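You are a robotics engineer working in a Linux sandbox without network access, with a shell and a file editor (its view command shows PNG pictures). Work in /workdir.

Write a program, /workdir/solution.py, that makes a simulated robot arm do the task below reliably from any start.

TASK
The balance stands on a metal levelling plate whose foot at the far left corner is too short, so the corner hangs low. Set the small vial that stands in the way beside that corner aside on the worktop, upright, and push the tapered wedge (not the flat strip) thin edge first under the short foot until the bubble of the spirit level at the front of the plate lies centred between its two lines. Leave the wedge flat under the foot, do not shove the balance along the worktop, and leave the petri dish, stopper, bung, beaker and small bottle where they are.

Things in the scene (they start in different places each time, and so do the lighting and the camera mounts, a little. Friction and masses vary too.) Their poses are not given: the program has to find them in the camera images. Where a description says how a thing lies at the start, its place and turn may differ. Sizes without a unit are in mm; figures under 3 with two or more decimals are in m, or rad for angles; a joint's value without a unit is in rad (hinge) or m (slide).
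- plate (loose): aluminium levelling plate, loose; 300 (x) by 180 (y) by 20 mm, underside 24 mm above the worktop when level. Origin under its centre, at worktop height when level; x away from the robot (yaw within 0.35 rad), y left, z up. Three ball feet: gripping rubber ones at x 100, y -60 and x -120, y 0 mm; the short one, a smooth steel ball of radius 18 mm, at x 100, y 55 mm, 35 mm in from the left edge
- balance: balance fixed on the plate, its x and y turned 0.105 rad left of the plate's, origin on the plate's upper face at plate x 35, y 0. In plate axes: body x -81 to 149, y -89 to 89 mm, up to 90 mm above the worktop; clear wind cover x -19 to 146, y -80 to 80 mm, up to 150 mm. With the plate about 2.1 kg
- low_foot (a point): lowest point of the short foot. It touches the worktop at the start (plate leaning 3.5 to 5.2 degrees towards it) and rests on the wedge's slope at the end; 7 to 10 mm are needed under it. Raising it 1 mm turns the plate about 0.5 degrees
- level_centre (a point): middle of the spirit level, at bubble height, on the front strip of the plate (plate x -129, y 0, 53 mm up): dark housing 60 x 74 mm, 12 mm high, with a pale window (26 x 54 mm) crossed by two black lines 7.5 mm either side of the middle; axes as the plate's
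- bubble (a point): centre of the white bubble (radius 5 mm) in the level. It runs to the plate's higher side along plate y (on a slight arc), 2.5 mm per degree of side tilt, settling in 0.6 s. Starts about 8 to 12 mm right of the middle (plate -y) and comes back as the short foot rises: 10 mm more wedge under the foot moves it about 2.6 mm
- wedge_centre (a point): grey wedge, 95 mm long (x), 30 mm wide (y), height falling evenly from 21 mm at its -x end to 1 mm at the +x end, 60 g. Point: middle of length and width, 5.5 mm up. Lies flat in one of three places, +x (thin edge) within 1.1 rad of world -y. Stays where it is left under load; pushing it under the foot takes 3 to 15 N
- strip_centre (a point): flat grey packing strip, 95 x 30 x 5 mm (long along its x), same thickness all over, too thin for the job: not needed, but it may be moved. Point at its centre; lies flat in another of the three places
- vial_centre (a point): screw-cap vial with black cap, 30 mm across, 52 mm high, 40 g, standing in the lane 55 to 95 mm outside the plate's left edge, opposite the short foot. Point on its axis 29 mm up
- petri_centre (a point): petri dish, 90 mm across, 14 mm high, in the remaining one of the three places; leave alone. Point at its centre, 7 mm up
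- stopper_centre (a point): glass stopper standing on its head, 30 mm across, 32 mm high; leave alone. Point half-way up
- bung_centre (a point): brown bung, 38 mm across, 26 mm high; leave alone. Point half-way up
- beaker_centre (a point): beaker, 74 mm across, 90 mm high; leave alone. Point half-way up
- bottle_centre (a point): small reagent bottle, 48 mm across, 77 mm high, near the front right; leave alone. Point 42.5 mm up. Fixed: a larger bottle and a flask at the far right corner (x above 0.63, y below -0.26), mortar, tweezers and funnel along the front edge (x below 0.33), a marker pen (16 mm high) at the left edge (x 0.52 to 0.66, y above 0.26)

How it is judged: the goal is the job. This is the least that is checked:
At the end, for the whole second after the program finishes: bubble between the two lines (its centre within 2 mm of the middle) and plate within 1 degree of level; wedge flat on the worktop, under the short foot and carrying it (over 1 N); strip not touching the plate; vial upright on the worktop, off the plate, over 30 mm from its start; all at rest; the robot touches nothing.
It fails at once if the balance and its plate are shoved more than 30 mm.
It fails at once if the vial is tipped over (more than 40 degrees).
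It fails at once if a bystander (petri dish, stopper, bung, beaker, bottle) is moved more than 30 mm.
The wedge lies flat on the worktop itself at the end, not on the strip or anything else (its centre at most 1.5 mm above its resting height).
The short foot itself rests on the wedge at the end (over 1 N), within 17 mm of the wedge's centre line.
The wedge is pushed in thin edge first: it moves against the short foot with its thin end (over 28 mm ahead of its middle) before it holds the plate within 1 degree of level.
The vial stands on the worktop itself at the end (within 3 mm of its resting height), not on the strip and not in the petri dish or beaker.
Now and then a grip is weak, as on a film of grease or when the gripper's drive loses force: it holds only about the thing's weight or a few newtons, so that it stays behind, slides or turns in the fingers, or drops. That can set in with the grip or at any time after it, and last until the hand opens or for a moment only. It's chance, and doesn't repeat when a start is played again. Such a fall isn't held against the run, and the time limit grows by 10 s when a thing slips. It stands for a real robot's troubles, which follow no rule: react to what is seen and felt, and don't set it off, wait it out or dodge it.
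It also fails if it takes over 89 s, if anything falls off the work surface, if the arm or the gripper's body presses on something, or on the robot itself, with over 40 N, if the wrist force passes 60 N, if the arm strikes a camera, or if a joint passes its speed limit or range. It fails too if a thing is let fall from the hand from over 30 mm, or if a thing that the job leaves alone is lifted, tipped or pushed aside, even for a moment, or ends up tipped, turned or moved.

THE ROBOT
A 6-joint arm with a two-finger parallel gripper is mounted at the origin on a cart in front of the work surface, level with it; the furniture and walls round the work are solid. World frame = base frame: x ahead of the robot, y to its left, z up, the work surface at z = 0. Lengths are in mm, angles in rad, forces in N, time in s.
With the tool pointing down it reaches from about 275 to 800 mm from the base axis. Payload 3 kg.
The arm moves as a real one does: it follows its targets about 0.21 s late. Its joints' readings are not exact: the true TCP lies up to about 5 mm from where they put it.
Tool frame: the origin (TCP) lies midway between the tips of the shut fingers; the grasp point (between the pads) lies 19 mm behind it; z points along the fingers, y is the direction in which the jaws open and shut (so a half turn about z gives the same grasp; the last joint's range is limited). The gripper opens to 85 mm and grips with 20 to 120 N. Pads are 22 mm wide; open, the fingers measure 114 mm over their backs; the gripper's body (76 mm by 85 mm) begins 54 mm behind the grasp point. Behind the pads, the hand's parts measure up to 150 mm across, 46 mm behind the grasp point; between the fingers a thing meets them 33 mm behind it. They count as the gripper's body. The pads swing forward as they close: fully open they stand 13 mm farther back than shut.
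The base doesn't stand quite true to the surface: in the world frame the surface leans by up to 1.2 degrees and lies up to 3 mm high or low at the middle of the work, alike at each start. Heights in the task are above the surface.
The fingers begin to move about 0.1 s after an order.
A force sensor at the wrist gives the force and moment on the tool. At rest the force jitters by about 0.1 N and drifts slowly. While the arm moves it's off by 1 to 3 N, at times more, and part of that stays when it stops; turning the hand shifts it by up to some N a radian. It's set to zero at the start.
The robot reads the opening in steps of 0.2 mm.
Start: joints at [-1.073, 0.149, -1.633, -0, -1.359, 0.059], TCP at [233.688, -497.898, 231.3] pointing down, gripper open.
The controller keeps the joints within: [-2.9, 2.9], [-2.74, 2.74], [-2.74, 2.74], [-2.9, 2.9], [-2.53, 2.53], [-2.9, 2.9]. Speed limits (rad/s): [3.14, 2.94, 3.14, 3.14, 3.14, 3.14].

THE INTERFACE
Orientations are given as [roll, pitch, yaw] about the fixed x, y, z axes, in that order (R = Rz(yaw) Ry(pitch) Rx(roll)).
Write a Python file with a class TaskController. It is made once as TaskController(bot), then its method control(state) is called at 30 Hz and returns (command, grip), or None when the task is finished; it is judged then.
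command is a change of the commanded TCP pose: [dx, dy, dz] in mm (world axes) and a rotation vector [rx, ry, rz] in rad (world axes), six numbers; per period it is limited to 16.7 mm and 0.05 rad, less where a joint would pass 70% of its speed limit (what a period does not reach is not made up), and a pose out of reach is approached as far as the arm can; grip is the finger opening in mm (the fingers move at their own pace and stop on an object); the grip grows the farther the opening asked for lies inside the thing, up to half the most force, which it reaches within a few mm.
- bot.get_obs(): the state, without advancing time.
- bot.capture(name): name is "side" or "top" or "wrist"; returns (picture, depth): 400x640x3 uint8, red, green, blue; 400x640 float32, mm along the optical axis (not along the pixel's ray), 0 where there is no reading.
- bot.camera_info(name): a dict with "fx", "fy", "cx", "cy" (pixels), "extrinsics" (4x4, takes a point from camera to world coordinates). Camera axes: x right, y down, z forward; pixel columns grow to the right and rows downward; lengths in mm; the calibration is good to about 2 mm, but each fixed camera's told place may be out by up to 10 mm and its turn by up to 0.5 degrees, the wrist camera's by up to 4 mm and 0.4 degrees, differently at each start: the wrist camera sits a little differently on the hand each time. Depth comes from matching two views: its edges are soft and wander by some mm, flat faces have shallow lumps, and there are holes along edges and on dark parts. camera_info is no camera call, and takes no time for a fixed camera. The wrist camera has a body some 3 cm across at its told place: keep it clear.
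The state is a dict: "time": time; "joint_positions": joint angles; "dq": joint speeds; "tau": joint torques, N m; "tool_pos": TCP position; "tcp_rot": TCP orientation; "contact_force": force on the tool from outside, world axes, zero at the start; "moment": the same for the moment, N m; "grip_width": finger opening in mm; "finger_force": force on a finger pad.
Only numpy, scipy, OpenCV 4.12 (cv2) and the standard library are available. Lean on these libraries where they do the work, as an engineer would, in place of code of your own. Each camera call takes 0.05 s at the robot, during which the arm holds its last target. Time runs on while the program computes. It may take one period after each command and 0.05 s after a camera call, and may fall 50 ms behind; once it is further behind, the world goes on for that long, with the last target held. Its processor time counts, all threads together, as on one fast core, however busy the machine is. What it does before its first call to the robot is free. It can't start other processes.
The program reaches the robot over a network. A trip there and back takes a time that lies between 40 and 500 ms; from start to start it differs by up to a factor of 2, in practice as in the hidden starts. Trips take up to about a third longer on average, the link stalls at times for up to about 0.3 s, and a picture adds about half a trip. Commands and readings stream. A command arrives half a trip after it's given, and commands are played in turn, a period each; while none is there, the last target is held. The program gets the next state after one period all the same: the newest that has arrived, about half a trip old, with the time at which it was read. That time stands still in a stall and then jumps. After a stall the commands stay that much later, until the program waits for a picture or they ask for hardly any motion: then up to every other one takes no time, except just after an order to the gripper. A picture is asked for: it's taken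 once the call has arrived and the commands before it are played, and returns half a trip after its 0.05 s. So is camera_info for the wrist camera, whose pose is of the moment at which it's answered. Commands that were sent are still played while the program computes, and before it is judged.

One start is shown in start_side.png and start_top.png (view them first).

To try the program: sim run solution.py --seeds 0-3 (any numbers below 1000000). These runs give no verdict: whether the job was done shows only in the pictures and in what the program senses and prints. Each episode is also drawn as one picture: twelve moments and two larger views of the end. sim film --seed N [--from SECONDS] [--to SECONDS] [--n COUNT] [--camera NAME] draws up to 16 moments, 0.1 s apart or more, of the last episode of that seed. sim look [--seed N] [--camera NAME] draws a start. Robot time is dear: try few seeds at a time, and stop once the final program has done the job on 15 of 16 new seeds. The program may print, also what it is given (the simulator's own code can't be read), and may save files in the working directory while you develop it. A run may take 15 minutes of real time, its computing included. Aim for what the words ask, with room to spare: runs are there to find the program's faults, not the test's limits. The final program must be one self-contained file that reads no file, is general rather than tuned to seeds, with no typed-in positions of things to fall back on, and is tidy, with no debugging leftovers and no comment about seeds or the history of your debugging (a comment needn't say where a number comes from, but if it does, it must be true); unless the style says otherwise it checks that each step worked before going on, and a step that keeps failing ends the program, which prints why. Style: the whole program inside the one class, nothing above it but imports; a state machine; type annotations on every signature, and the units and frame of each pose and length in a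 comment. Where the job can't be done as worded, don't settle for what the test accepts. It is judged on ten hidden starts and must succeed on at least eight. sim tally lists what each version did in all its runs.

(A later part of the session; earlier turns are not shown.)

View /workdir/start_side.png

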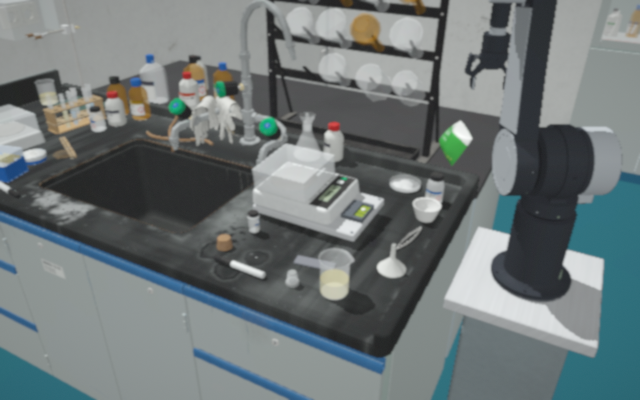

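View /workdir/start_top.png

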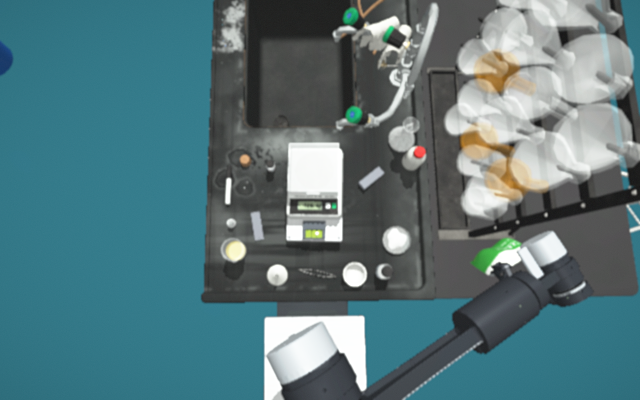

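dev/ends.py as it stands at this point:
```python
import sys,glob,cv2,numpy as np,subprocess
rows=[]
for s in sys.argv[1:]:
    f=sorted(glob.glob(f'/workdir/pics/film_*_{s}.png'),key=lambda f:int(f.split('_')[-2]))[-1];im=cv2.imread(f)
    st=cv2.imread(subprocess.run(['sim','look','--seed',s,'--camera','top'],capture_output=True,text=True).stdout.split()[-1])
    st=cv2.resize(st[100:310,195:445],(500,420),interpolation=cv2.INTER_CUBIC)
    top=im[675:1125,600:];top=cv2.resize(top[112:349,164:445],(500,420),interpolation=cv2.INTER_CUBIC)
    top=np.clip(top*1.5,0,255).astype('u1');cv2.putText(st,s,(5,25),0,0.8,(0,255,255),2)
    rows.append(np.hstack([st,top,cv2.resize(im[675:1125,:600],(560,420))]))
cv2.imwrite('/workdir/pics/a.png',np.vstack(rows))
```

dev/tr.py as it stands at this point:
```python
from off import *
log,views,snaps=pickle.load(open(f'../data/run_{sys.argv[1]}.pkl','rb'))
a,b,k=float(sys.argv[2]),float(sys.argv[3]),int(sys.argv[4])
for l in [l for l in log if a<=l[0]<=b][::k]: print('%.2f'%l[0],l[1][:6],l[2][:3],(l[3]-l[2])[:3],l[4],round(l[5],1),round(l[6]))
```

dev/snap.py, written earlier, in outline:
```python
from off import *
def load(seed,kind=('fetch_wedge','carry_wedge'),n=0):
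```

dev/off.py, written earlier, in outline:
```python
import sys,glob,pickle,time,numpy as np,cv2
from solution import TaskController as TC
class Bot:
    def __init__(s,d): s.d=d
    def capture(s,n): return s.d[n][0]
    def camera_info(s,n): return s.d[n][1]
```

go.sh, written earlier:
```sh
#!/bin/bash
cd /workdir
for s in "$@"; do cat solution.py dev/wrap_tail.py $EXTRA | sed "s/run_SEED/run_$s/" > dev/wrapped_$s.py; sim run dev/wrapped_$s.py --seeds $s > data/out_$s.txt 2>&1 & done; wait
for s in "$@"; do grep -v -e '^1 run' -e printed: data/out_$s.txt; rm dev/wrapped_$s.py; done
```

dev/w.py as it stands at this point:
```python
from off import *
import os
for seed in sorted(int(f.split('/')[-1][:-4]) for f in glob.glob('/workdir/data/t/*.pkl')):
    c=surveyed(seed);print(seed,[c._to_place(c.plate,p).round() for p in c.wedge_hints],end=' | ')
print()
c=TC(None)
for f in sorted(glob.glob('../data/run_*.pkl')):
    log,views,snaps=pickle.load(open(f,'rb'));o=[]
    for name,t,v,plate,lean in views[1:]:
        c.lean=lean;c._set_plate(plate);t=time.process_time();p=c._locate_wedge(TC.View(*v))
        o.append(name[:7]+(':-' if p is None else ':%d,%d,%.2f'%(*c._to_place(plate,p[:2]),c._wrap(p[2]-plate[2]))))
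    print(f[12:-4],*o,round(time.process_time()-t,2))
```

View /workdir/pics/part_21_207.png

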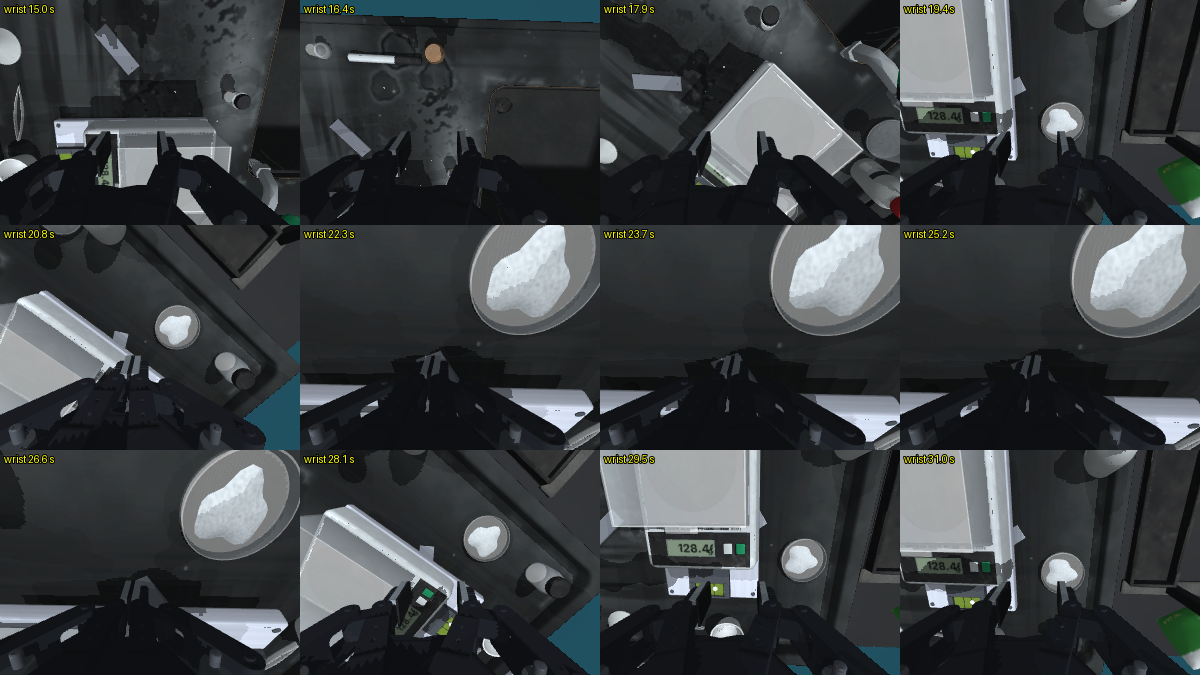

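```bash
cd /workdir && run(){ for s in "$@"; do sim run solution.py --seeds $s > data/f_$s.txt 2>&1 & done; wait; for s in "$@"; do grep -v -e '^1 run' -e printed: -e drawn data/f_$s.txt; done; }; run 208 209 210 211; sim tally | tail -1; python3 dev/ends.py 208 209 210 211
```

View /workdir/pics/a.png

```text
seed 208: ran (69.59 s, 3.69 s of it while the program computed)
  peaks (forces smoothed over 0.04 s; joint_speed as a share of its limit): {'wrist_N': 7.65, 'joint_speed': 0.42}
    giving up: rake_wedge has not worked in 3 tries
seed 209: ran (42.01 s, 1.17 s of it while the program computed)
  peaks (forces smoothed over 0.04 s; joint_speed as a share of its limit): {'wrist_N': 19.93, 'joint_speed': 0.4}
    done at 40.7 s: the bubble is +0.07 mm off the middle
seed 210: ran (34.89 s, 1.05 s of it while the program computed)
  peaks (forces smoothed over 0.04 s; joint_speed as a share of its limit): {'wrist_N': 19.56, 'joint_speed': 0.37}
    done at 33.5 s: the bubble is -0.16 mm off the middle
seed 211: ran (40.13 s, 1.09 s of it while the program computed)
  peaks (forces smoothed over 0.04 s; joint_speed as a share of its limit): {'wrist_N': 22.5, 'joint_speed': 0.41}
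    done at 38.8 s: the bubble is +0.01 mm off the middle
version 37, solution.py as it stands: 12 runs, on seeds 200-211; peak wrist force 25 N, highest fall 0 mm, largest shift of a thing to be left alone 8 mm
```

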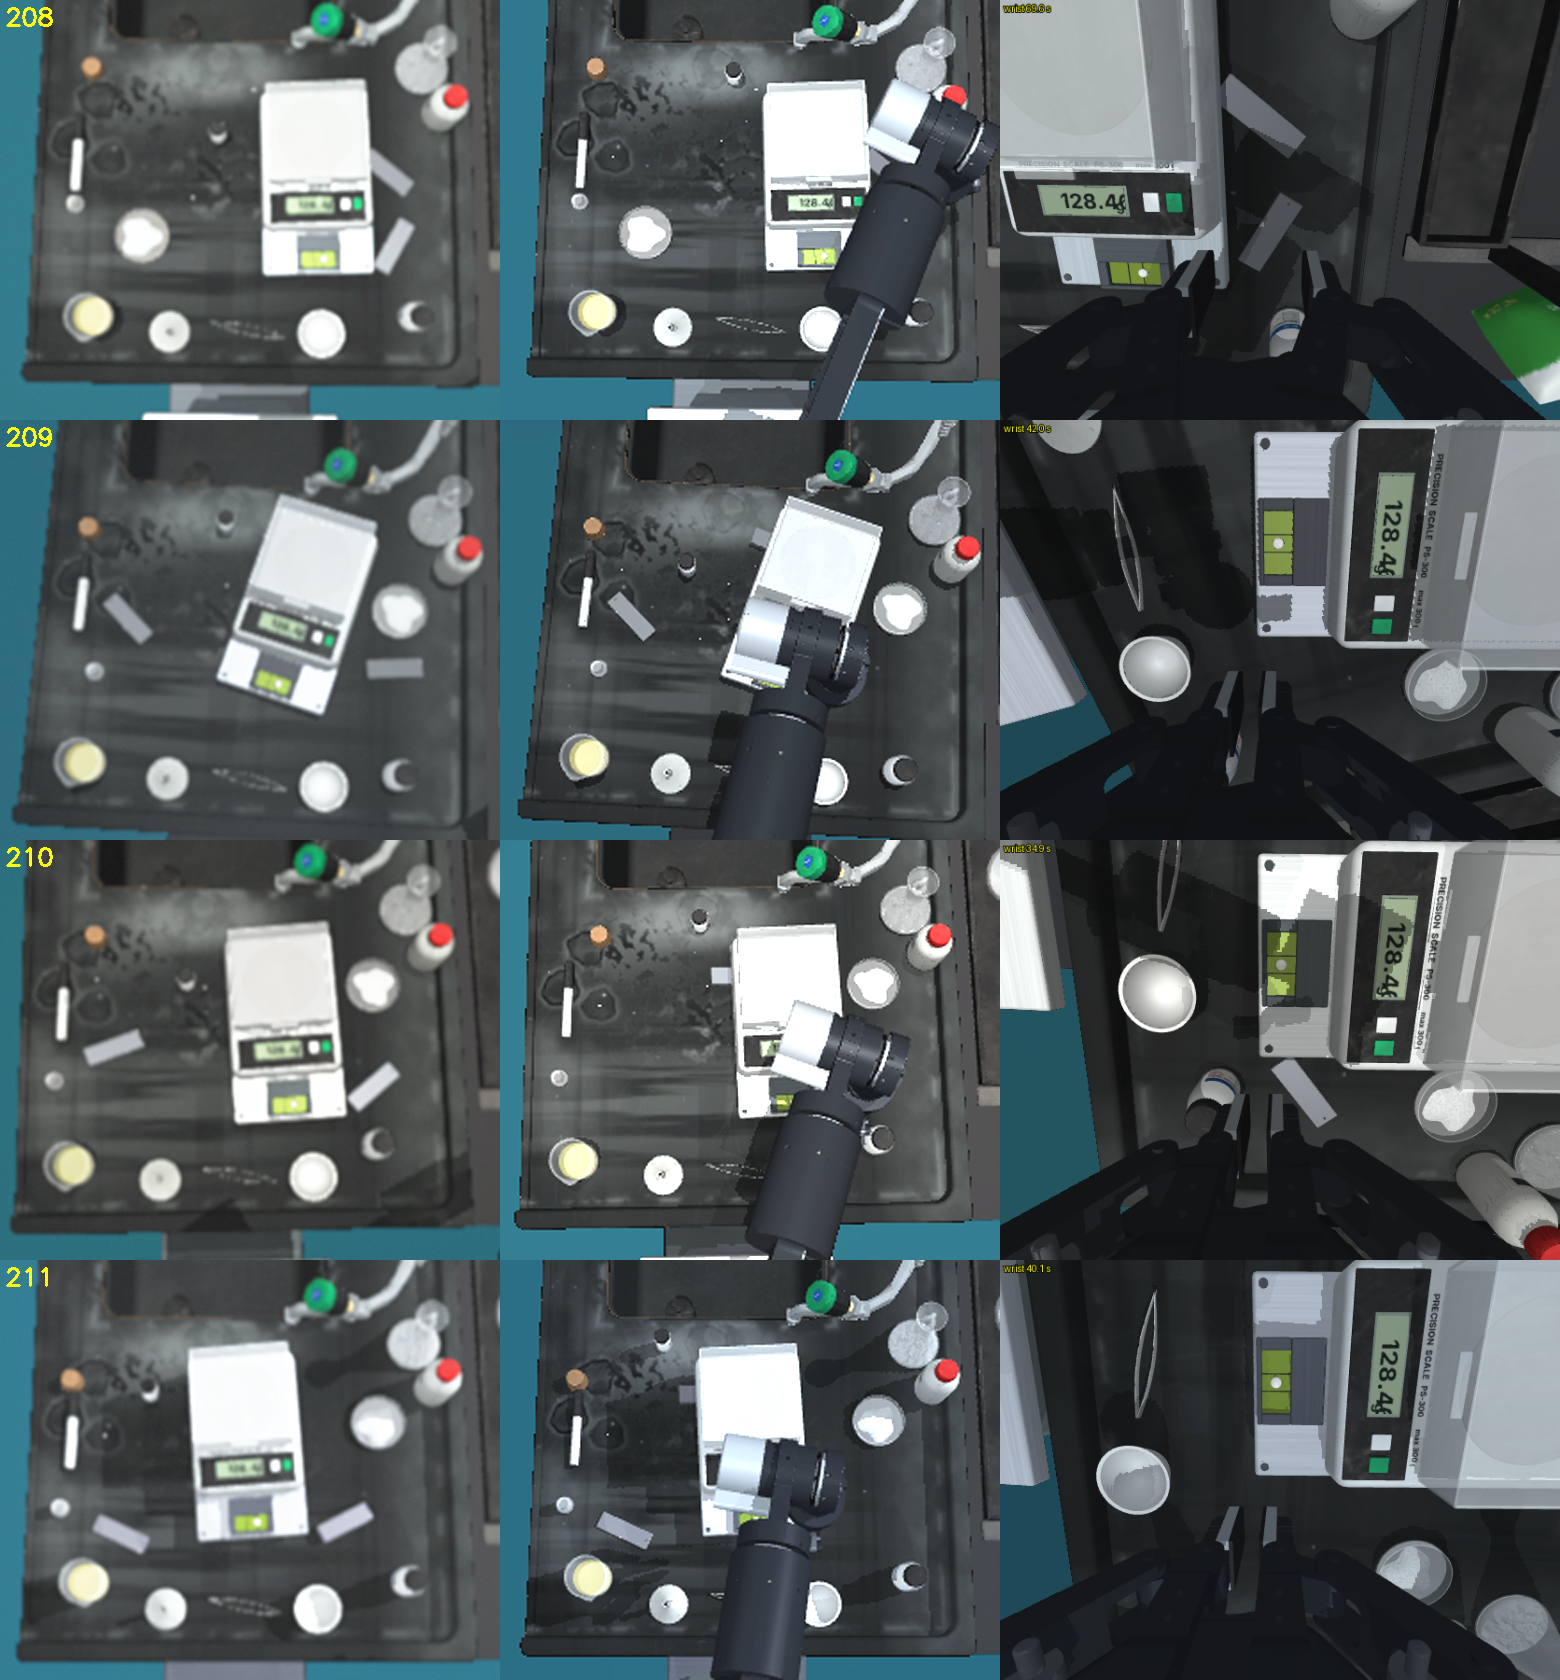

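```bash
cd /workdir && cp solution.py dev/solution_v37.py; cat > dev/e_stop.py <<'E'

def _rk(self):
    yield from Base._rake_wedge(self)
    yield from self._find_wedge()
    print('   wedge',self._to_place(self.plate,self.wedge[:2]),self._wrap(self.wedge[2]-self.plate[2]))
    return "done"
TaskController._rake_wedge=_rk
E
EXTRA=dev/e_stop.py dev/go.sh 207 208; cd dev; python3 snap.py 207 208
```

View /workdir/pics/a.png

```text
seed 207: ran (30.68 s, 1.86 s of it while the program computed)
  peaks (forces smoothed over 0.04 s; joint_speed as a share of its limit): {'wrist_N': 23.88, 'joint_speed': 0.41}
    [0.0] survey
       mount [  68.97   14.9  -144.31] plate [ 522.68 -103.66    0.02] hints [array([702.5, 302.5])]
    [0.0] measure_plate
       plate [ 527.14 -103.05    0.01] [ 4.45  0.61 -0.01] bubble -9.70 vial [106.65 154.79]
    [5.5] move_vial
       grip [630.58  47.18  17.     1.35   0.3    0.  ]
       lower to 17.0: False at 19.3 0.5s [-1.16  2.18 -0.51]
       width 27.9 59.2
       lower to 18.0: False at 20.4 0.7s [-1.46  2.44 -0.64]
    [13.0] check_vial
       vial [194.45 131.98]
    [14.6] find_wedge
       wedge [-21.45 -57.43] heading -1.124
    [18.9] carry_wedge
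    [18.9] shift_wedge
    [18.9] rake_wedge
       rake (array([ 516.96, -197.91,    4.07,   -1.56,    0.35,    0.  ]), array([ 3.92, -6.97]))
       lower to 0.0: True at 3.0 1.7s [-0.57 -1.42  3.18]
       wedge [-22.94 -57.19] -1.059240142223271
    done at 28.9 s: the bubble is -9.70 mm off the middle
seed 207 drawn, picture: /workdir/pics/film_93_207.png
seed 208: ran (36.19 s, 2.01 s of it while the program computed)
  peaks (forces smoothed over 0.04 s; joint_speed as a share of its limit): {'wrist_N': 7.93, 'joint_speed': 0.42}
    [0.0] survey
       mount [  70.69   10.73 -142.24] plate [ 530.34 -126.98    0.01] hints [array([ 552.5, -247.5])]
    [0.0] measure_plate
       plate [ 531.34 -126.11    0.02] [1.   0.87 0.  ] bubble -7.81 vial [ 91.26 165.69]
    [5.6] move_vial
       grip [618.8   35.08  17.     1.36   0.3    0.  ]
       lower to 17.0: False at 19.5 0.4s [ 1.04  1.5  -0.3 ]
       width 27.7 59.1
       lower to 18.0: False at 20.2 0.9s [ 0.56  2.19 -0.56]
    [13.4] check_vial
       vial [191.95 139.8 ]
    [15.0] find_wedge
       wedge [  22.93 -124.63] heading -2.240
    [17.3] carry_wedge
    [17.3] shift_wedge
    [17.3] rake_wedge
       rake (array([ 567.8 , -246.7 ,   14.77,   -1.56,    0.  ,    0.  ]), array([-18.64, -35.39]))
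       lower to 9.8: True at 12.7 2.3s [-0.94  1.06  3.99]
       wedge [  22.89 -124.51] -2.240092857015436
    done at 34.4 s: the bubble is -7.81 mm off the middle
seed 208 drawn, picture: /workdir/pics/film_94_208.png
207 rake (array([ 516.96, -197.91,    4.07,   -1.56,    0.35,    0.  ]), array([ 3.92, -6.97])) 3.6615245284508564
0.7792307960000002
208 rake (array([ 567.8 , -246.7 ,   14.77,   -1.56,    0.  ,    0.  ]), array([-18.64, -35.39])) 9.814821833049137
1.5223039430000003
```

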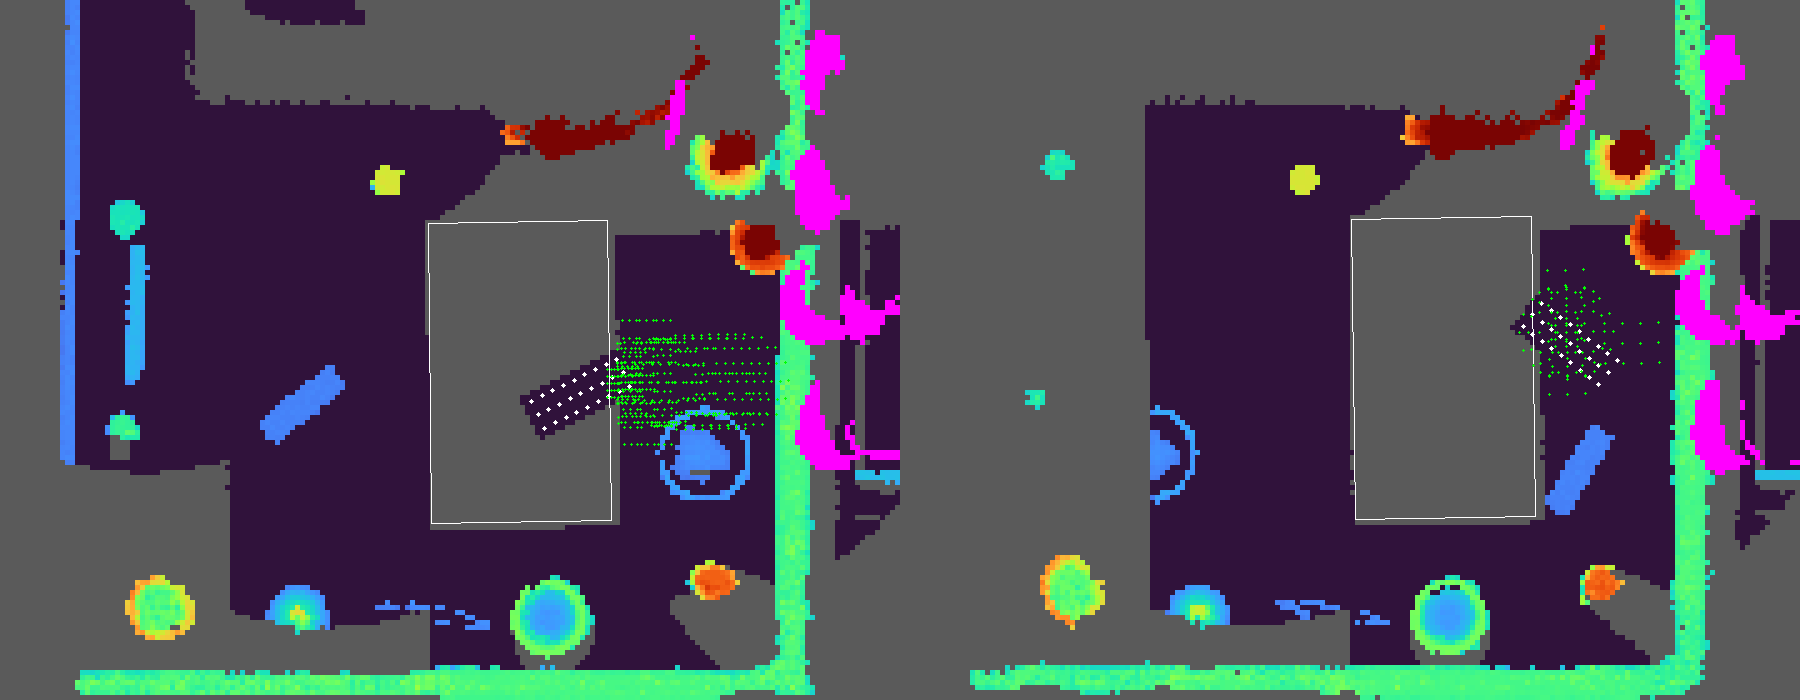

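```bash
cd /workdir/dev; python3 tr.py 208 19.5 31 6; echo; python3 tr.py 207 21.5 26.5 4; cat > g208.py <<'E'
from snap import *
c,_=load('208')
for g in c.grasps:
    p=c._grasp_pose(g,c.wedge);P=c._placed(c.hands[c.OPEN],p)
    a=c._approach_clearance(p,c.OPEN,-99)
    if a>-8:print(np.array(g),'appr %.1f'%a,'at %.1f things %.1f'%(c._clearance(P),c._gap_to_things(P)),c._reachable(p))
E
python3 g208.py
```

```text
19.52 rake_w [ 547.05 -243.29  189.96] [-21.6   -2.39   0.84] [ 1.47  1.22 -0.01] 0.0 0
19.73 rake_w [ 558.12 -245.11  189.98] [-21.96  -2.44   0.86] [ 0.72 -0.69 -0.38] 0.0 0
19.92 rake_w [ 565.91 -246.39  167.54] [-19.21  -2.99  23.33] [1.55 0.53 0.34] 0.0 0
20.12 rake_w [ 567.8  -246.7   107.17] [-11.61  -4.05  78.92] [1.64 1.54 1.08] 0.0 0
20.32 rake_w [ 567.8  -246.7    66.87] [-1.23 -6.76 91.45] [0.67 0.25 2.01] 0.0 0
20.52 rake_w [ 567.8  -246.7    60.44] [ 0.19 -7.08 44.91] [ 0.98 -0.83 -0.14] 0.0 0
20.73 rake_w [ 567.8  -246.7    48.62] [-0.16 -5.73 24.66] [-0.02 -0.09 -0.11] 0.0 0
20.93 rake_w [ 567.8  -246.7    29.44] [ 0.48 -2.4  31.91] [-0.44 -0.09  0.9 ] 0.0 0
21.12 rake_w [ 567.8  -246.7    18.27] [ 0.53 -1.   27.32] [-0.46 -0.26  0.92] 0.0 0
21.32 rake_w [ 567.8  -246.7    16.77] [-0.12 -0.57 11.24] [-0.34  0.09  0.78] 0.0 0
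21.52 rake_w [ 567.8  -246.7    16.77] [-0.19 -0.58  2.6 ] [-0.93  0.58 -0.5 ] 0.0 0
21.73 rake_w [ 567.8  -246.7    16.46] [ 0.09 -0.7   1.5 ] [-0.46  0.33  0.62] 0.0 0
21.93 rake_w [ 567.8 -246.7   16.1] [ 0.08 -0.7   1.5 ] [-0.24  0.2   0.34] 0.0 0
22.12 rake_w [ 567.8  -246.7    15.55] [ 0.07 -0.45  1.5 ] [-0.61  0.18  0.02] 0.0 0
22.32 rake_w [ 567.8  -246.7    15.05] [ 0.11 -0.22  1.5 ] [-0.25  0.45  0.18] 0.0 0
22.52 rake_w [ 567.8  -246.7    14.51] [ 0.1  -0.22  1.5 ] [-0.58  0.17  0.3 ] 0.0 0
22.72 rake_w [ 567.8  -246.7    14.01] [ 0.09 -0.23  1.5 ] [-0.52  0.13  0.3 ] 0.0 0
22.93 rake_w [ 567.8  -246.7    13.46] [ 0.09 -0.24  1.5 ] [-0.5   0.18  0.21] 0.0 0
23.12 rake_w [ 567.8  -246.7    12.94] [ 0.09 -0.25  1.5 ] [-0.57  0.17  0.28] 0.0 0
23.32 rake_w [ 567.8  -246.7    12.41] [ 0.08 -0.25  1.5 ] [-0.75  0.23  0.36] 0.0 0
23.52 rake_w [ 567.8  -246.7    11.89] [ 0.08 -0.26  1.5 ] [-0.57  0.17  0.3 ] 0.0 0
23.73 rake_w [ 567.8  -246.7    11.43] [ 0.12 -0.28  1.5 ] [-0.55  0.56  1.49] 0.0 1
23.93 rake_w [ 567.78 -246.73   12.47] [ 0.22 -0.26  0.18] [-1.03  0.94  4.73] -0.0 2
24.12 rake_w [ 567.57 -247.12   12.47] [0.48 0.1  0.06] [-1.53  1.48  7.47] -0.0 3
24.32 rake_w [ 567.15 -247.93   12.48] [0.9  0.92 0.04] [-1.58  1.46  7.46] -0.0 3
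24.52 rake_w [ 566.49 -249.17   12.5 ] [1.56 2.16 0.02] [-1.29  1.47  7.52] -0.0 3
24.73 rake_w [ 565.62 -250.84   12.51] [2.44 3.82 0.01] [-1.6   1.39  7.35] -0.0 3
24.93 rake_w [ 564.52 -252.92   12.53] [ 3.54  5.9  -0.01] [-1.19  1.25  7.39] -0.0 3
25.12 rake_w [ 563.2  -255.43   12.54] [ 4.86  8.41 -0.02] [-1.1   1.1   7.42] -0.0 3
25.32 rake_w [ 561.8  -258.09   12.53] [ 5.83 10.22 -0.05] [0.18 0.4  4.58] -0.0 2
25.52 rake_w [ 560.4  -260.74   12.45] [ 5.11 10.28 -0.61] [0.1  0.81 3.2 ] 0.0 1
25.73 rake_w [ 559.23 -262.95   12.28] [ 2.66  6.72 -1.05] [-0.05  0.19  0.1 ] 0.0 0
25.93 rake_w [ 558.63 -264.1    12.1 ] [ 1.11  3.37 -0.86] [-0.58  0.3   0.24] 0.0 0
26.12 rake_w [ 558.54 -264.28   11.92] [-0.06  1.23 -0.77] [-0.37  0.34  0.26] 0.0 0
26.32 rake_w [ 558.54 -264.28   11.74] [-0.59  0.32 -0.64] [-0.34  0.17  0.22] 0.0 0
26.52 rake_w [ 558.54 -264.28   11.56] [-0.03 -0.1   0.44] [-0.51  0.41  0.45] 0.0 0
26.73 rake_w [ 558.54 -264.28   11.38] [ 0.23 -0.22  0.95] [-0.27  0.2   0.13] 0.0 0
26.93 rake_w [ 558.54 -264.28   11.2 ] [ 0.23 -0.23  1.13] [-0.5   0.32  0.24] 0.0 0
27.12 rake_w [ 558.54 -264.28   11.02] [ 0.22 -0.24  1.31] [-0.26  0.43  0.19] 0.0 0
27.33 rake_w [ 558.54 -264.28   10.84] [ 0.26 -0.25  1.49] [-0.41  0.33  0.06] 0.0 0
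27.52 rake_w [ 558.54 -264.28   10.66] [ 0.66 -0.43  1.67] [-0.45  0.17  0.11] 0.0 0
27.73 rake_w [ 558.54 -264.28   10.48] [ 0.65 -0.43  1.85] [-0.45  0.26  0.19] 0.0 0
27.93 rake_w [ 558.54 -264.28   10.3 ] [ 0.66 -0.43  2.03] [-0.35  0.32  0.29] 0.0 0
28.12 rake_w [ 558.54 -264.28   10.12] [ 0.21 -0.24  1.86] [-0.6   0.1   0.51] 0.0 0
28.22 rake_w [ 558.54 -264.28    9.94] [-0.01 -0.15  1.87] [-0.49  0.22  0.29] 0.0 0
28.53 rake_w [ 558.54 -264.28    9.76] [ 0.35 -0.31  1.91] [-0.56  0.59  0.6 ] 0.0 0
28.73 rake_w [ 558.54 -264.28    9.58] [-0.22 -0.09  0.69] [-0.55  0.22  0.35] 0.0 0
28.93 rake_w [ 558.54 -264.28    9.4 ] [-0.34 -0.04  0.56] [-0.45  0.15  0.39] 0.0 0
29.12 rake_w [ 558.54 -264.28    9.22] [-0.41 -0.01  0.59] [-0.52  0.29  0.21] 0.0 0
29.32 rake_w [ 558.54 -264.28    9.04] [-0.25 -0.08  0.61] [-0.41  0.2  -0.14] 0.0 0
29.52 rake_w [ 558.54 -264.28    8.86] [-0.12 -0.15  0.62] [-0.65  0.2   0.46] 0.0 0
29.73 rake_w [ 558.54 -264.28    8.68] [-0.18 -0.12  0.64] [-0.69  0.17  0.3 ] 0.0 0
29.93 rake_w [ 558.54 -264.28    8.5 ] [-0.25 -0.09  0.65] [-0.46  0.29  0.38] 0.0 0
29.98 rake_w [ 558.54 -264.28    8.32] [-0.26 -0.08  0.79] [-0.41  0.32  0.21] 0.0 0
30.32 rake_w [ 558.54 -264.28    8.14] [ 0.04 -0.22  0.76] [-0.43  0.39  0.41] 0.0 0
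30.52 rake_w [ 558.54 -264.28    7.96] [-0.   -0.2   0.81] [-0.43  0.24  0.78] 0.0 0
30.73 rake_w [ 558.54 -264.28    7.8 ] [-0.06 -0.18  0.81] [-0.11  0.07  1.74] 0.0 1
30.93 rake_w [ 558.47 -264.4     9.99] [-0.03 -0.05 -1.49] [ 0.12 -0.    3.19] 0.0 1

21.52 rake_w [ 517.09 -208.56   35.62] [ -2.7  -16.95  75.13] [-0.21 -1.03  1.78] 0.0 0
21.65 rake_w [ 517.08 -207.6    32.63] [-3.77 -9.91 40.3 ] [-0.54 -0.43 -1.43] 0.0 0
21.78 rake_w [ 517.04 -204.81   24.97] [-4.37 -7.6  24.14] [-1.39 -2.12 -1.49] 0.0 0
21.91 rake_w [ 516.99 -200.71   13.74] [-2.39 -9.02 25.59] [-1.54 -1.83 -0.14] 0.0 0
22.05 rake_w [ 516.96 -198.35    7.27] [-0.1  -9.58 24.19] [-0.   -1.68 -1.49] 0.0 0
22.18 rake_w [ 516.96 -197.91    6.07] [  2.31 -10.02  17.09] [-1.07 -1.91  0.29] 0.0 0
22.32 rake_w [ 516.96 -197.91    6.07] [ 1.33 -6.86  7.99] [-0.39 -2.04 -0.78] 0.0 0
22.44 rake_w [ 516.96 -197.91    6.07] [ 0.23 -3.18  3.  ] [-0.14 -1.47 -0.57] 0.0 0
22.58 rake_w [ 516.96 -197.91    6.07] [ 0.39 -1.41  1.54] [-0.02 -1.81 -0.8 ] 0.0 0
22.72 rake_w [ 516.96 -197.91    5.67] [ 0.4  -0.72  1.5 ] [-0.19 -1.56 -0.35] 0.0 0
22.85 rake_w [ 516.96 -197.91    5.36] [ 0.28 -0.41  1.5 ] [-0.36 -1.59 -0.55] 0.0 0
22.98 rake_w [ 516.96 -197.91    5.  ] [ 0.2  -0.31  1.5 ] [-0.37 -1.92 -0.46] 0.0 0
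23.11 rake_w [ 516.96 -197.91    4.64] [ 0.15 -0.26  1.5 ] [-0.6  -1.64 -0.42] 0.0 0
23.25 rake_w [ 516.96 -197.91    4.25] [ 0.12 -0.25  1.5 ] [-0.63 -1.68 -0.5 ] 0.0 0
23.38 rake_w [ 516.96 -197.91    3.88] [ 0.11 -0.25  1.5 ] [-0.31 -1.8  -0.44] 0.0 0
23.52 rake_w [ 516.96 -197.91    3.5 ] [ 0.1  -0.24  1.5 ] [-0.22 -1.44 -0.52] 0.0 0
23.65 rake_w [ 516.96 -197.91    3.12] [ 0.09 -0.24  1.5 ] [-0.17 -1.84 -0.54] 0.0 0
23.77 rake_w [ 516.96 -197.91    2.77] [ 0.09 -0.24  1.5 ] [-0.08 -1.49 -0.46] 0.0 0
23.91 rake_w [ 516.96 -197.91    2.4 ] [ 0.09 -0.24  1.5 ] [-0.23 -1.73 -0.55] 0.0 0
24.05 rake_w [ 516.96 -197.91    2.  ] [ 0.09 -0.25  1.5 ] [-0.33 -1.62 -0.51] 0.0 0
24.18 rake_w [ 516.96 -197.91    1.71] [ 0.09 -0.22  1.5 ] [-0.31 -1.31  0.73] 0.0 1
24.32 rake_w [ 516.98 -197.94    2.82] [ 0.08 -0.17  0.18] [-1.   -1.44  3.86] 0.0 2
24.44 rake_w [ 517.1  -198.15    2.81] [-0.05  0.05  0.03] [-0.98 -1.67  6.85] 0.0 4
24.58 rake_w [ 517.32 -198.55    2.83] [-0.27  0.45  0.02] [-0.98 -1.78  6.64] 0.0 4
24.72 rake_w [ 517.64 -199.13    2.84] [-0.59  1.03  0.01] [-1.08 -1.68  6.82] 0.0 4
24.84 rake_w [ 518.08 -199.9     2.86] [-1.03  1.79 -0.01] [-1.1  -1.65  6.94] 0.0 4
24.98 rake_w [ 518.61 -200.85    2.87] [-1.56  2.74 -0.03] [-1.04 -1.74  6.81] 0.0 4
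25.12 rake_w [ 519.25 -201.99    3.02] [-2.33  3.94 -0.59] [ 0.24 -3.86 19.07] -0.0 10
25.25 rake_w [ 520.   -203.31    3.34] [-2.77  5.15 -1.02] [-4.87  0.   24.42] 0.0 12
25.38 rake_w [ 520.85 -204.82    3.64] [-2.74  6.16 -1.41] [-4.9  -0.98 20.15] 0.0 10
25.52 rake_w [ 521.1  -207.42    9.71] [-2.15  8.39 -7.56] [-3.92 -1.57 17.43] 0.0 9
25.65 rake_w [ 521.18 -213.35   25.94] [ -1.16  13.81 -23.86] [-2.36 -2.34 11.66] 0.0 6
25.78 rake_w [ 521.19 -214.8    30.36] [ -0.82  15.25 -26.76] [-0.09 -1.01 -1.46] 0.0 0
25.92 rake_w [ 521.24 -218.25   46.11] [ -1.84  14.87 -34.16] [ 0.28 -1.69 -1.26] 0.0 0
26.05 rake_w [ 521.33 -225.65   79.85] [ -0.39  14.82 -55.94] [-0.46 -1.07 -1.29] 0.0 0
26.18 rake_w [ 521.46 -236.25  128.21] [  0.06  17.95 -89.41] [-0.43 -0.83 -1.43] 0.0 0
26.32 rake_w [ 521.56 -244.63  166.42] [  1.47  15.56 -99.44] [ 1.05 -1.77 -0.83] 0.0 0
26.45 rake_w [ 521.62 -249.07  186.64] [  1.33  11.12 -80.12] [-0.73 -1.83 -2.3 ] 0.0 0
26.48 rake_w [ 521.15 -249.1   190.  ] [  1.93   9.44 -75.31] [ 0.76 -1.35 -1.34] 0.0 0
[  2.46 -19.     5.44   3.14  -0.45] appr -5.0 at -4.1 things 6.0 True
[ 2.78 -8.    4.49  3.14 -0.3 ] appr -5.0 at -3.4 things 0.0 True
[  3.46 -19.     5.44   0.     0.45] appr -5.0 at -4.1 things 6.0 True
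[ 3.59 -8.    5.44  3.14 -0.45] appr -5.0 at 2.0 things 2.0 True
[ 3.62  4.    3.68  3.14 -0.15] appr -5.5 at -5.5 things 32.0 True
[ 3.78 -8.    4.49  0.    0.3 ] appr -5.0 at -3.4 things 0.0 True
[ 4.49  4.    4.49  3.14 -0.3 ] appr -5.0 at -5.0 things -5.0 True
[ 4.59 -8.    5.44  0.    0.45] appr -5.0 at 2.0 things 2.0 True
[4.62 4.   3.68 0.   0.15] appr -2.1 at -2.1 things 32.0 True
[ 4.85 12.    3.68  3.14 -0.15] appr 0.8 at 0.8 things 26.0 True
[ 4.94 12.    3.    0.    0.  ] appr -3.9 at -3.9 things 38.0 True
[ 5.44  4.    5.44  3.14 -0.45] appr -5.0 at 0.0 things 0.0 True
[5.49 4.   4.49 0.   0.3 ] appr -5.0 at -5.0 things -5.0 True
[ 5.85 12.    3.68  0.    0.15] appr 4.2 at 4.2 things 26.0 True
[ 5.87 12.    4.49  3.14 -0.3 ] appr -5.0 at -5.0 things -5.0 True
[6.44 4.   5.44 0.   0.45] appr -5.0 at 0.0 things 0.0 True
[ 6.87 12.    4.49  0.    0.3 ] appr -5.0 at -5.0 things -5.0 True
```

```bash
cd /workdir/dev; ls ../data/t | wc -l; cat > dist.py <<'E'
from off import *
for seed in sorted(int(f.split('/')[-1][:-4]) for f in glob.glob('/workdir/data/t/*.pkl')):
    c=surveyed(seed);m=c._match_wedge(c.top_points[~c._over_plate(c.top_points,4.)],600)[:1]
    print(seed,c.plate,m[0] if m else None,c._to_place(c.plate,m[0][:2]) if m else None)
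E
python3 dist.py; python3 - <<'E'
from snap import *
for s in '3 4 6 7 9 10 15 17 19 26 28 39 52 56 60 105 114 207 208'.split():
    try:
        c,_=load(s);print(s,c.plate,c.wedge,c._to_place(c.plate,c.wedge[:2]),round(c._wrap(c.wedge[2]-c.plate[2]),2))
    except Exception as e: print(s,repr(e))
E
cat ../data/out_17.txt ../data/out_15.txt
```

```text
28
3 [ 553.07 -124.01    0.02] [517.5   82.5   -1.37] [-31.04 207.24]
4 [551.27  29.93  -0.26] [ 687.5  -172.5    -0.79] [ 183.45 -160.88]
5 [585.49 -40.76  -0.16] [527.5 142.5  -0.2] [-86.8  171.51]
6 [564.99 -92.12  -0.07] [477.5  117.5   -0.79] [-102.4   202.76]
7 [570.32  16.83  -0.18] [517.5  147.5   -1.77] [-74.84 119.42]
8 [543.7  -32.34   0.15] [ 577.5  -257.5    -1.96] [  -0.47 -227.68]
9 [568.59 -39.75   0.12] [ 527.5  -202.5    -1.18] [ -60.94 -156.4 ]
10 [ 564.76 -136.     -0.21] [447.5  312.5    2.95] [-207.67  414.46]
11 [550.9  -52.22  -0.29] [467.5  142.5   -2.55] [-135.42  162.89]
12 [558.25  11.59  -0.21] [ 482.5  -252.5    -1.77] [ -19.75 -274.03]
13 [580.94 -91.22  -0.17] [472.5  197.5   -1.57] [-156.49  265.76]
14 [557.8  -53.68   0.19] [ 392.5  -237.5    -0.98] [-197.05 -149.28]
15 [ 533.91 -101.83   -0.26] [ 527.5 -217.5   -0.2] [  24.01 -113.33]
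17 [ 538.86 -129.52   -0.08] [ 422.5  -222.5    -0.39] [-108.17 -102.39]
18 [559.74 -65.2   -0.25] [482.5  122.5   -1.18] [-122.07  162.16]
19 [570.25 -83.79  -0.25] [757.5  232.5   -0.98] [101.55 353.26]
21 [568.71 -86.1   -0.25] [ 432.5  -192.5    -2.16] [-105.92 -136.58]
26 [ 546.67 -101.87    0.1 ] [612.5 292.5   0. ] [104.56 385.91]
28 [539.7  -14.5   -0.28] [ 672.5  -172.5    -1.96] [ 171.49 -114.87]
37 [547.66  17.1   -0.28] [ 687.5  -187.5    -1.18] [ 190.25 -158.8 ]
38 [532.65 -91.55   0.07] [397.5  177.5   -0.98] [-117.14  277.37]
41 [ 551.27 -122.32    0.17] [437.5  192.5   -1.77] [-60.29 329.27]
48 [574.24 -30.89   0.09] [ 467.5  -167.5    -1.18] [-118.12 -126.91]
52 [536.3   -0.45  -0.29] [ 477.5  -262.5    -2.75] [  19.73 -267.85]
55 [566.87 -56.25  -0.18] [427.5  142.5   -2.36] [-173.4   169.88]
56 [ 551.54 -115.43    0.1 ] [ 602.5  -252.5    -1.96] [  36.88 -141.51]
57 [581.13 -65.78  -0.1 ] [ 522.5  -272.5    -0.79] [ -38.59 -211.38]
61 [542.2  -90.63   0.09] [482.5   87.5   -1.18] [-43.61 182.73]
3 [ 549.64 -116.07    0.02] [517.49  84.41  -1.34] [-28.9  200.97] -1.35
4 IndexError('list index out of range')
6 [561.43 -91.65  -0.09] [468.93 119.51  -0.91] [-111.85  201.58] -0.81
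7 [564.02  14.64  -0.17] [512.31 140.07  -1.72] [-72.37 114.77] -1.54
9 [556.26 -44.77   0.13] [ 513.77 -207.95   -1.17] [ -62.83 -156.48] -1.3
10 [ 557.58 -141.1    -0.22] [ 561.25 -240.13   -1.12] [ 25.09 -95.87] -0.9
15 [ 531.12 -110.07   -0.28] [ 520.09 -223.5    -0.21] [  20.67 -112.08] 0.07
17 [ 546.67 -134.94   -0.1 ] [ 427.89 -232.73   -0.43] [-107.89 -109.69] -0.32
19 [558.65 -94.71  -0.28] [ 566.38 -152.52   -1.41] [ 23.16 -53.53] -1.14
26 [ 553.16 -109.94    0.09] [ 571.83 -169.67   -1.27] [ 13.5  -61.11] -1.35
28 [542.88 -26.74  -0.29] [ 668.75 -185.55   -2.04] [ 165.79 -116.53] -1.75
39 [555.03  -3.7   -0.13] [ 632.33 -204.18   -1.87] [ 103.01 -188.56] -1.74
52 [531.63   9.07  -0.3 ] [ 465.85 -256.25   -2.65] [  14.93 -272.94] -2.35
56 [ 546.08 -108.68    0.09] [ 588.48 -245.56   -2.1 ] [  29.33 -140.26] -2.2
60 [576.59  29.07   0.24] [563.05 194.69  -0.99] [ 26.39 164.06] -1.23
105 [544.62  15.51  -0.02] [ 405.45 -164.05   -2.22] [-135.78 -182.13] -2.21
114 [557.68 -71.23   0.09] [417.79 150.16  -2.39] [-119.7   232.93] -2.48
207 [ 527.14 -103.05    0.01] [ 506.4  -160.74   -1.11] [-21.45 -57.43] -1.12
208 [ 531.34 -126.11    0.02] [ 556.16 -250.37   -2.22] [  22.93 -124.63] -2.24
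seed 17: ran (64.6 s, 2.08 s of it while the program computed)
  peaks (forces smoothed over 0.04 s; joint_speed as a share of its limit): {'wrist_N': 25.78, 'joint_speed': 0.41}
  printed:
    [0.0] survey
       mount [  69.55   13.18 -140.89] plate [ 538.69 -129.91   -0.09] hints [array([ 422.5, -222.5])]
    [0.0] measure_plate
       plate [ 546.67 -134.94   -0.1 ] [ 7.98 -5.03 -0.01] bubble -8.10 vial [ 95.18 165.1 ]
    [5.9] move_vial
       grip [655.87  13.95  17.     1.1    0.3    0.  ]
       lower to 17.0: False at 19.3 0.5s [-0.86 -2.44  0.77]
       width 27.7 59.1
       lower to 18.0: False at 20.6 1.4s [-0.92 -2.23  0.25]
    [14.2] check_vial
       vial [ 13.03 198.9 ]
    [15.7] find_wedge
       wedge [-107.89 -109.69] heading -0.322
    [18.0] carry_wedge
    [18.0] shift_wedge
    [18.0] rake_wedge
       rake (array([ 422.43, -230.25,   14.01,   -1.68,    0.15,    0.  ]), array([ -5.24, -49.73]))
       lower to 9.0: True at 12.8 2.0s [-0.13  0.32  4.99]
    [28.8] find_wedge
       wedge [-108.27 -150.14] heading -0.293
    [31.2] carry_wedge
       route z [24. 55. 61. 61. 61. 36. 28. 26. 33. 33. 33. 33.]
       grip [ 434.33 -277.57    3.     -0.4     0.      0.  ]
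       lower to 3.0: False at 5.4 0.5s [-0.74 -0.52  0.13]
       width 27.7 51.3
       lower to 4.0: False at 6.6 1.0s [ 0.63 -0.55  2.36]
       lower to 4.0: False at 6.4 1.5s [ 1.18 -0.34  2.3 ]
    [47.8] find_wedge
       wedge [101.24 216.34] heading -1.579
    [51.7] push_wedge
       pushed to [100.57 129.05] Fmax 5.4
    [61.1] check_level
       bubble 0.33
    done at 63.1 s: the bubble is +0.33 mm off the middle
seed 17 drawn, picture: /workdir/pics/film_46_17.png
1 run
seed 15: ran (67.9 s, 2.69 s of it while the program computed)
  peaks (forces smoothed over 0.04 s; joint_speed as a share of its limit): {'wrist_N': 22.49, 'joint_speed': 0.45}
  printed:
    [0.0] survey
       mount [  71.37   15.98 -141.13] plate [ 532.74 -101.83   -0.27] hints [array([ 527.5, -217.5])]
    [0.0] measure_plate
       plate [ 531.12 -110.07   -0.28] [-1.62 -8.24 -0.01] bubble -8.88 vial [104.51 156.7 ]
    [5.6] move_vial
       grip [671.86   6.52  17.     1.06   0.3    0.  ]
       lower to 17.0: False at 19.4 0.4s [-2.13 -1.46  0.4 ]
       width 27.9 58.9
       lower to 18.0: False at 20.5 0.8s [-2.17 -1.96  0.05]
    [13.4] check_vial
       vial [191.4  135.26]
    [15.0] find_wedge
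       wedge [  20.67 -112.08] heading 0.069
    [17.2] carry_wedge
    [17.2] shift_wedge
    [17.2] rake_wedge
       rake (array([ 486.84, -216.41,   20.38,   -1.85,    0.15,    0.  ]), array([-13.78, -48.06]))
       lower to 15.4: True at 20.2 1.4s [-0.32 -0.94  4.67]
    [27.3] find_wedge
       wedge [  15.83 -145.82] heading 0.255
    [29.7] carry_wedge
       route z [31. 28. 26. 52. 62. 62. 62. 38. 52. 38. 32. 23. 19. 19.]
       grip [ 470.15 -253.74    5.44   -3.17    0.45    0.  ]
       lower to 5.4: False at 7.7 0.4s [ 0.03 -2.33  0.46]
       width 28.2 61.9
       lower to 6.4: False at 8.7 1.6s [-1.57 -1.88 -0.07]
    [47.8] find_wedge
       wedge [ 98.88 173.84] heading -1.586
    [49.2] push_wedge
       pushed to [ 99.83 127.84] Fmax 11.6
    [57.6] check_level
       bubble -0.86
    [59.5] push_wedge
       pushed to [ 99.84 125.64] Fmax 11.6
    [64.6] check_level
       bubble -0.15
    done at 66.5 s: the bubble is -0.15 mm off the middle
seed 15 drawn, picture: /workdir/pics/film_43_15.png
1 run
```

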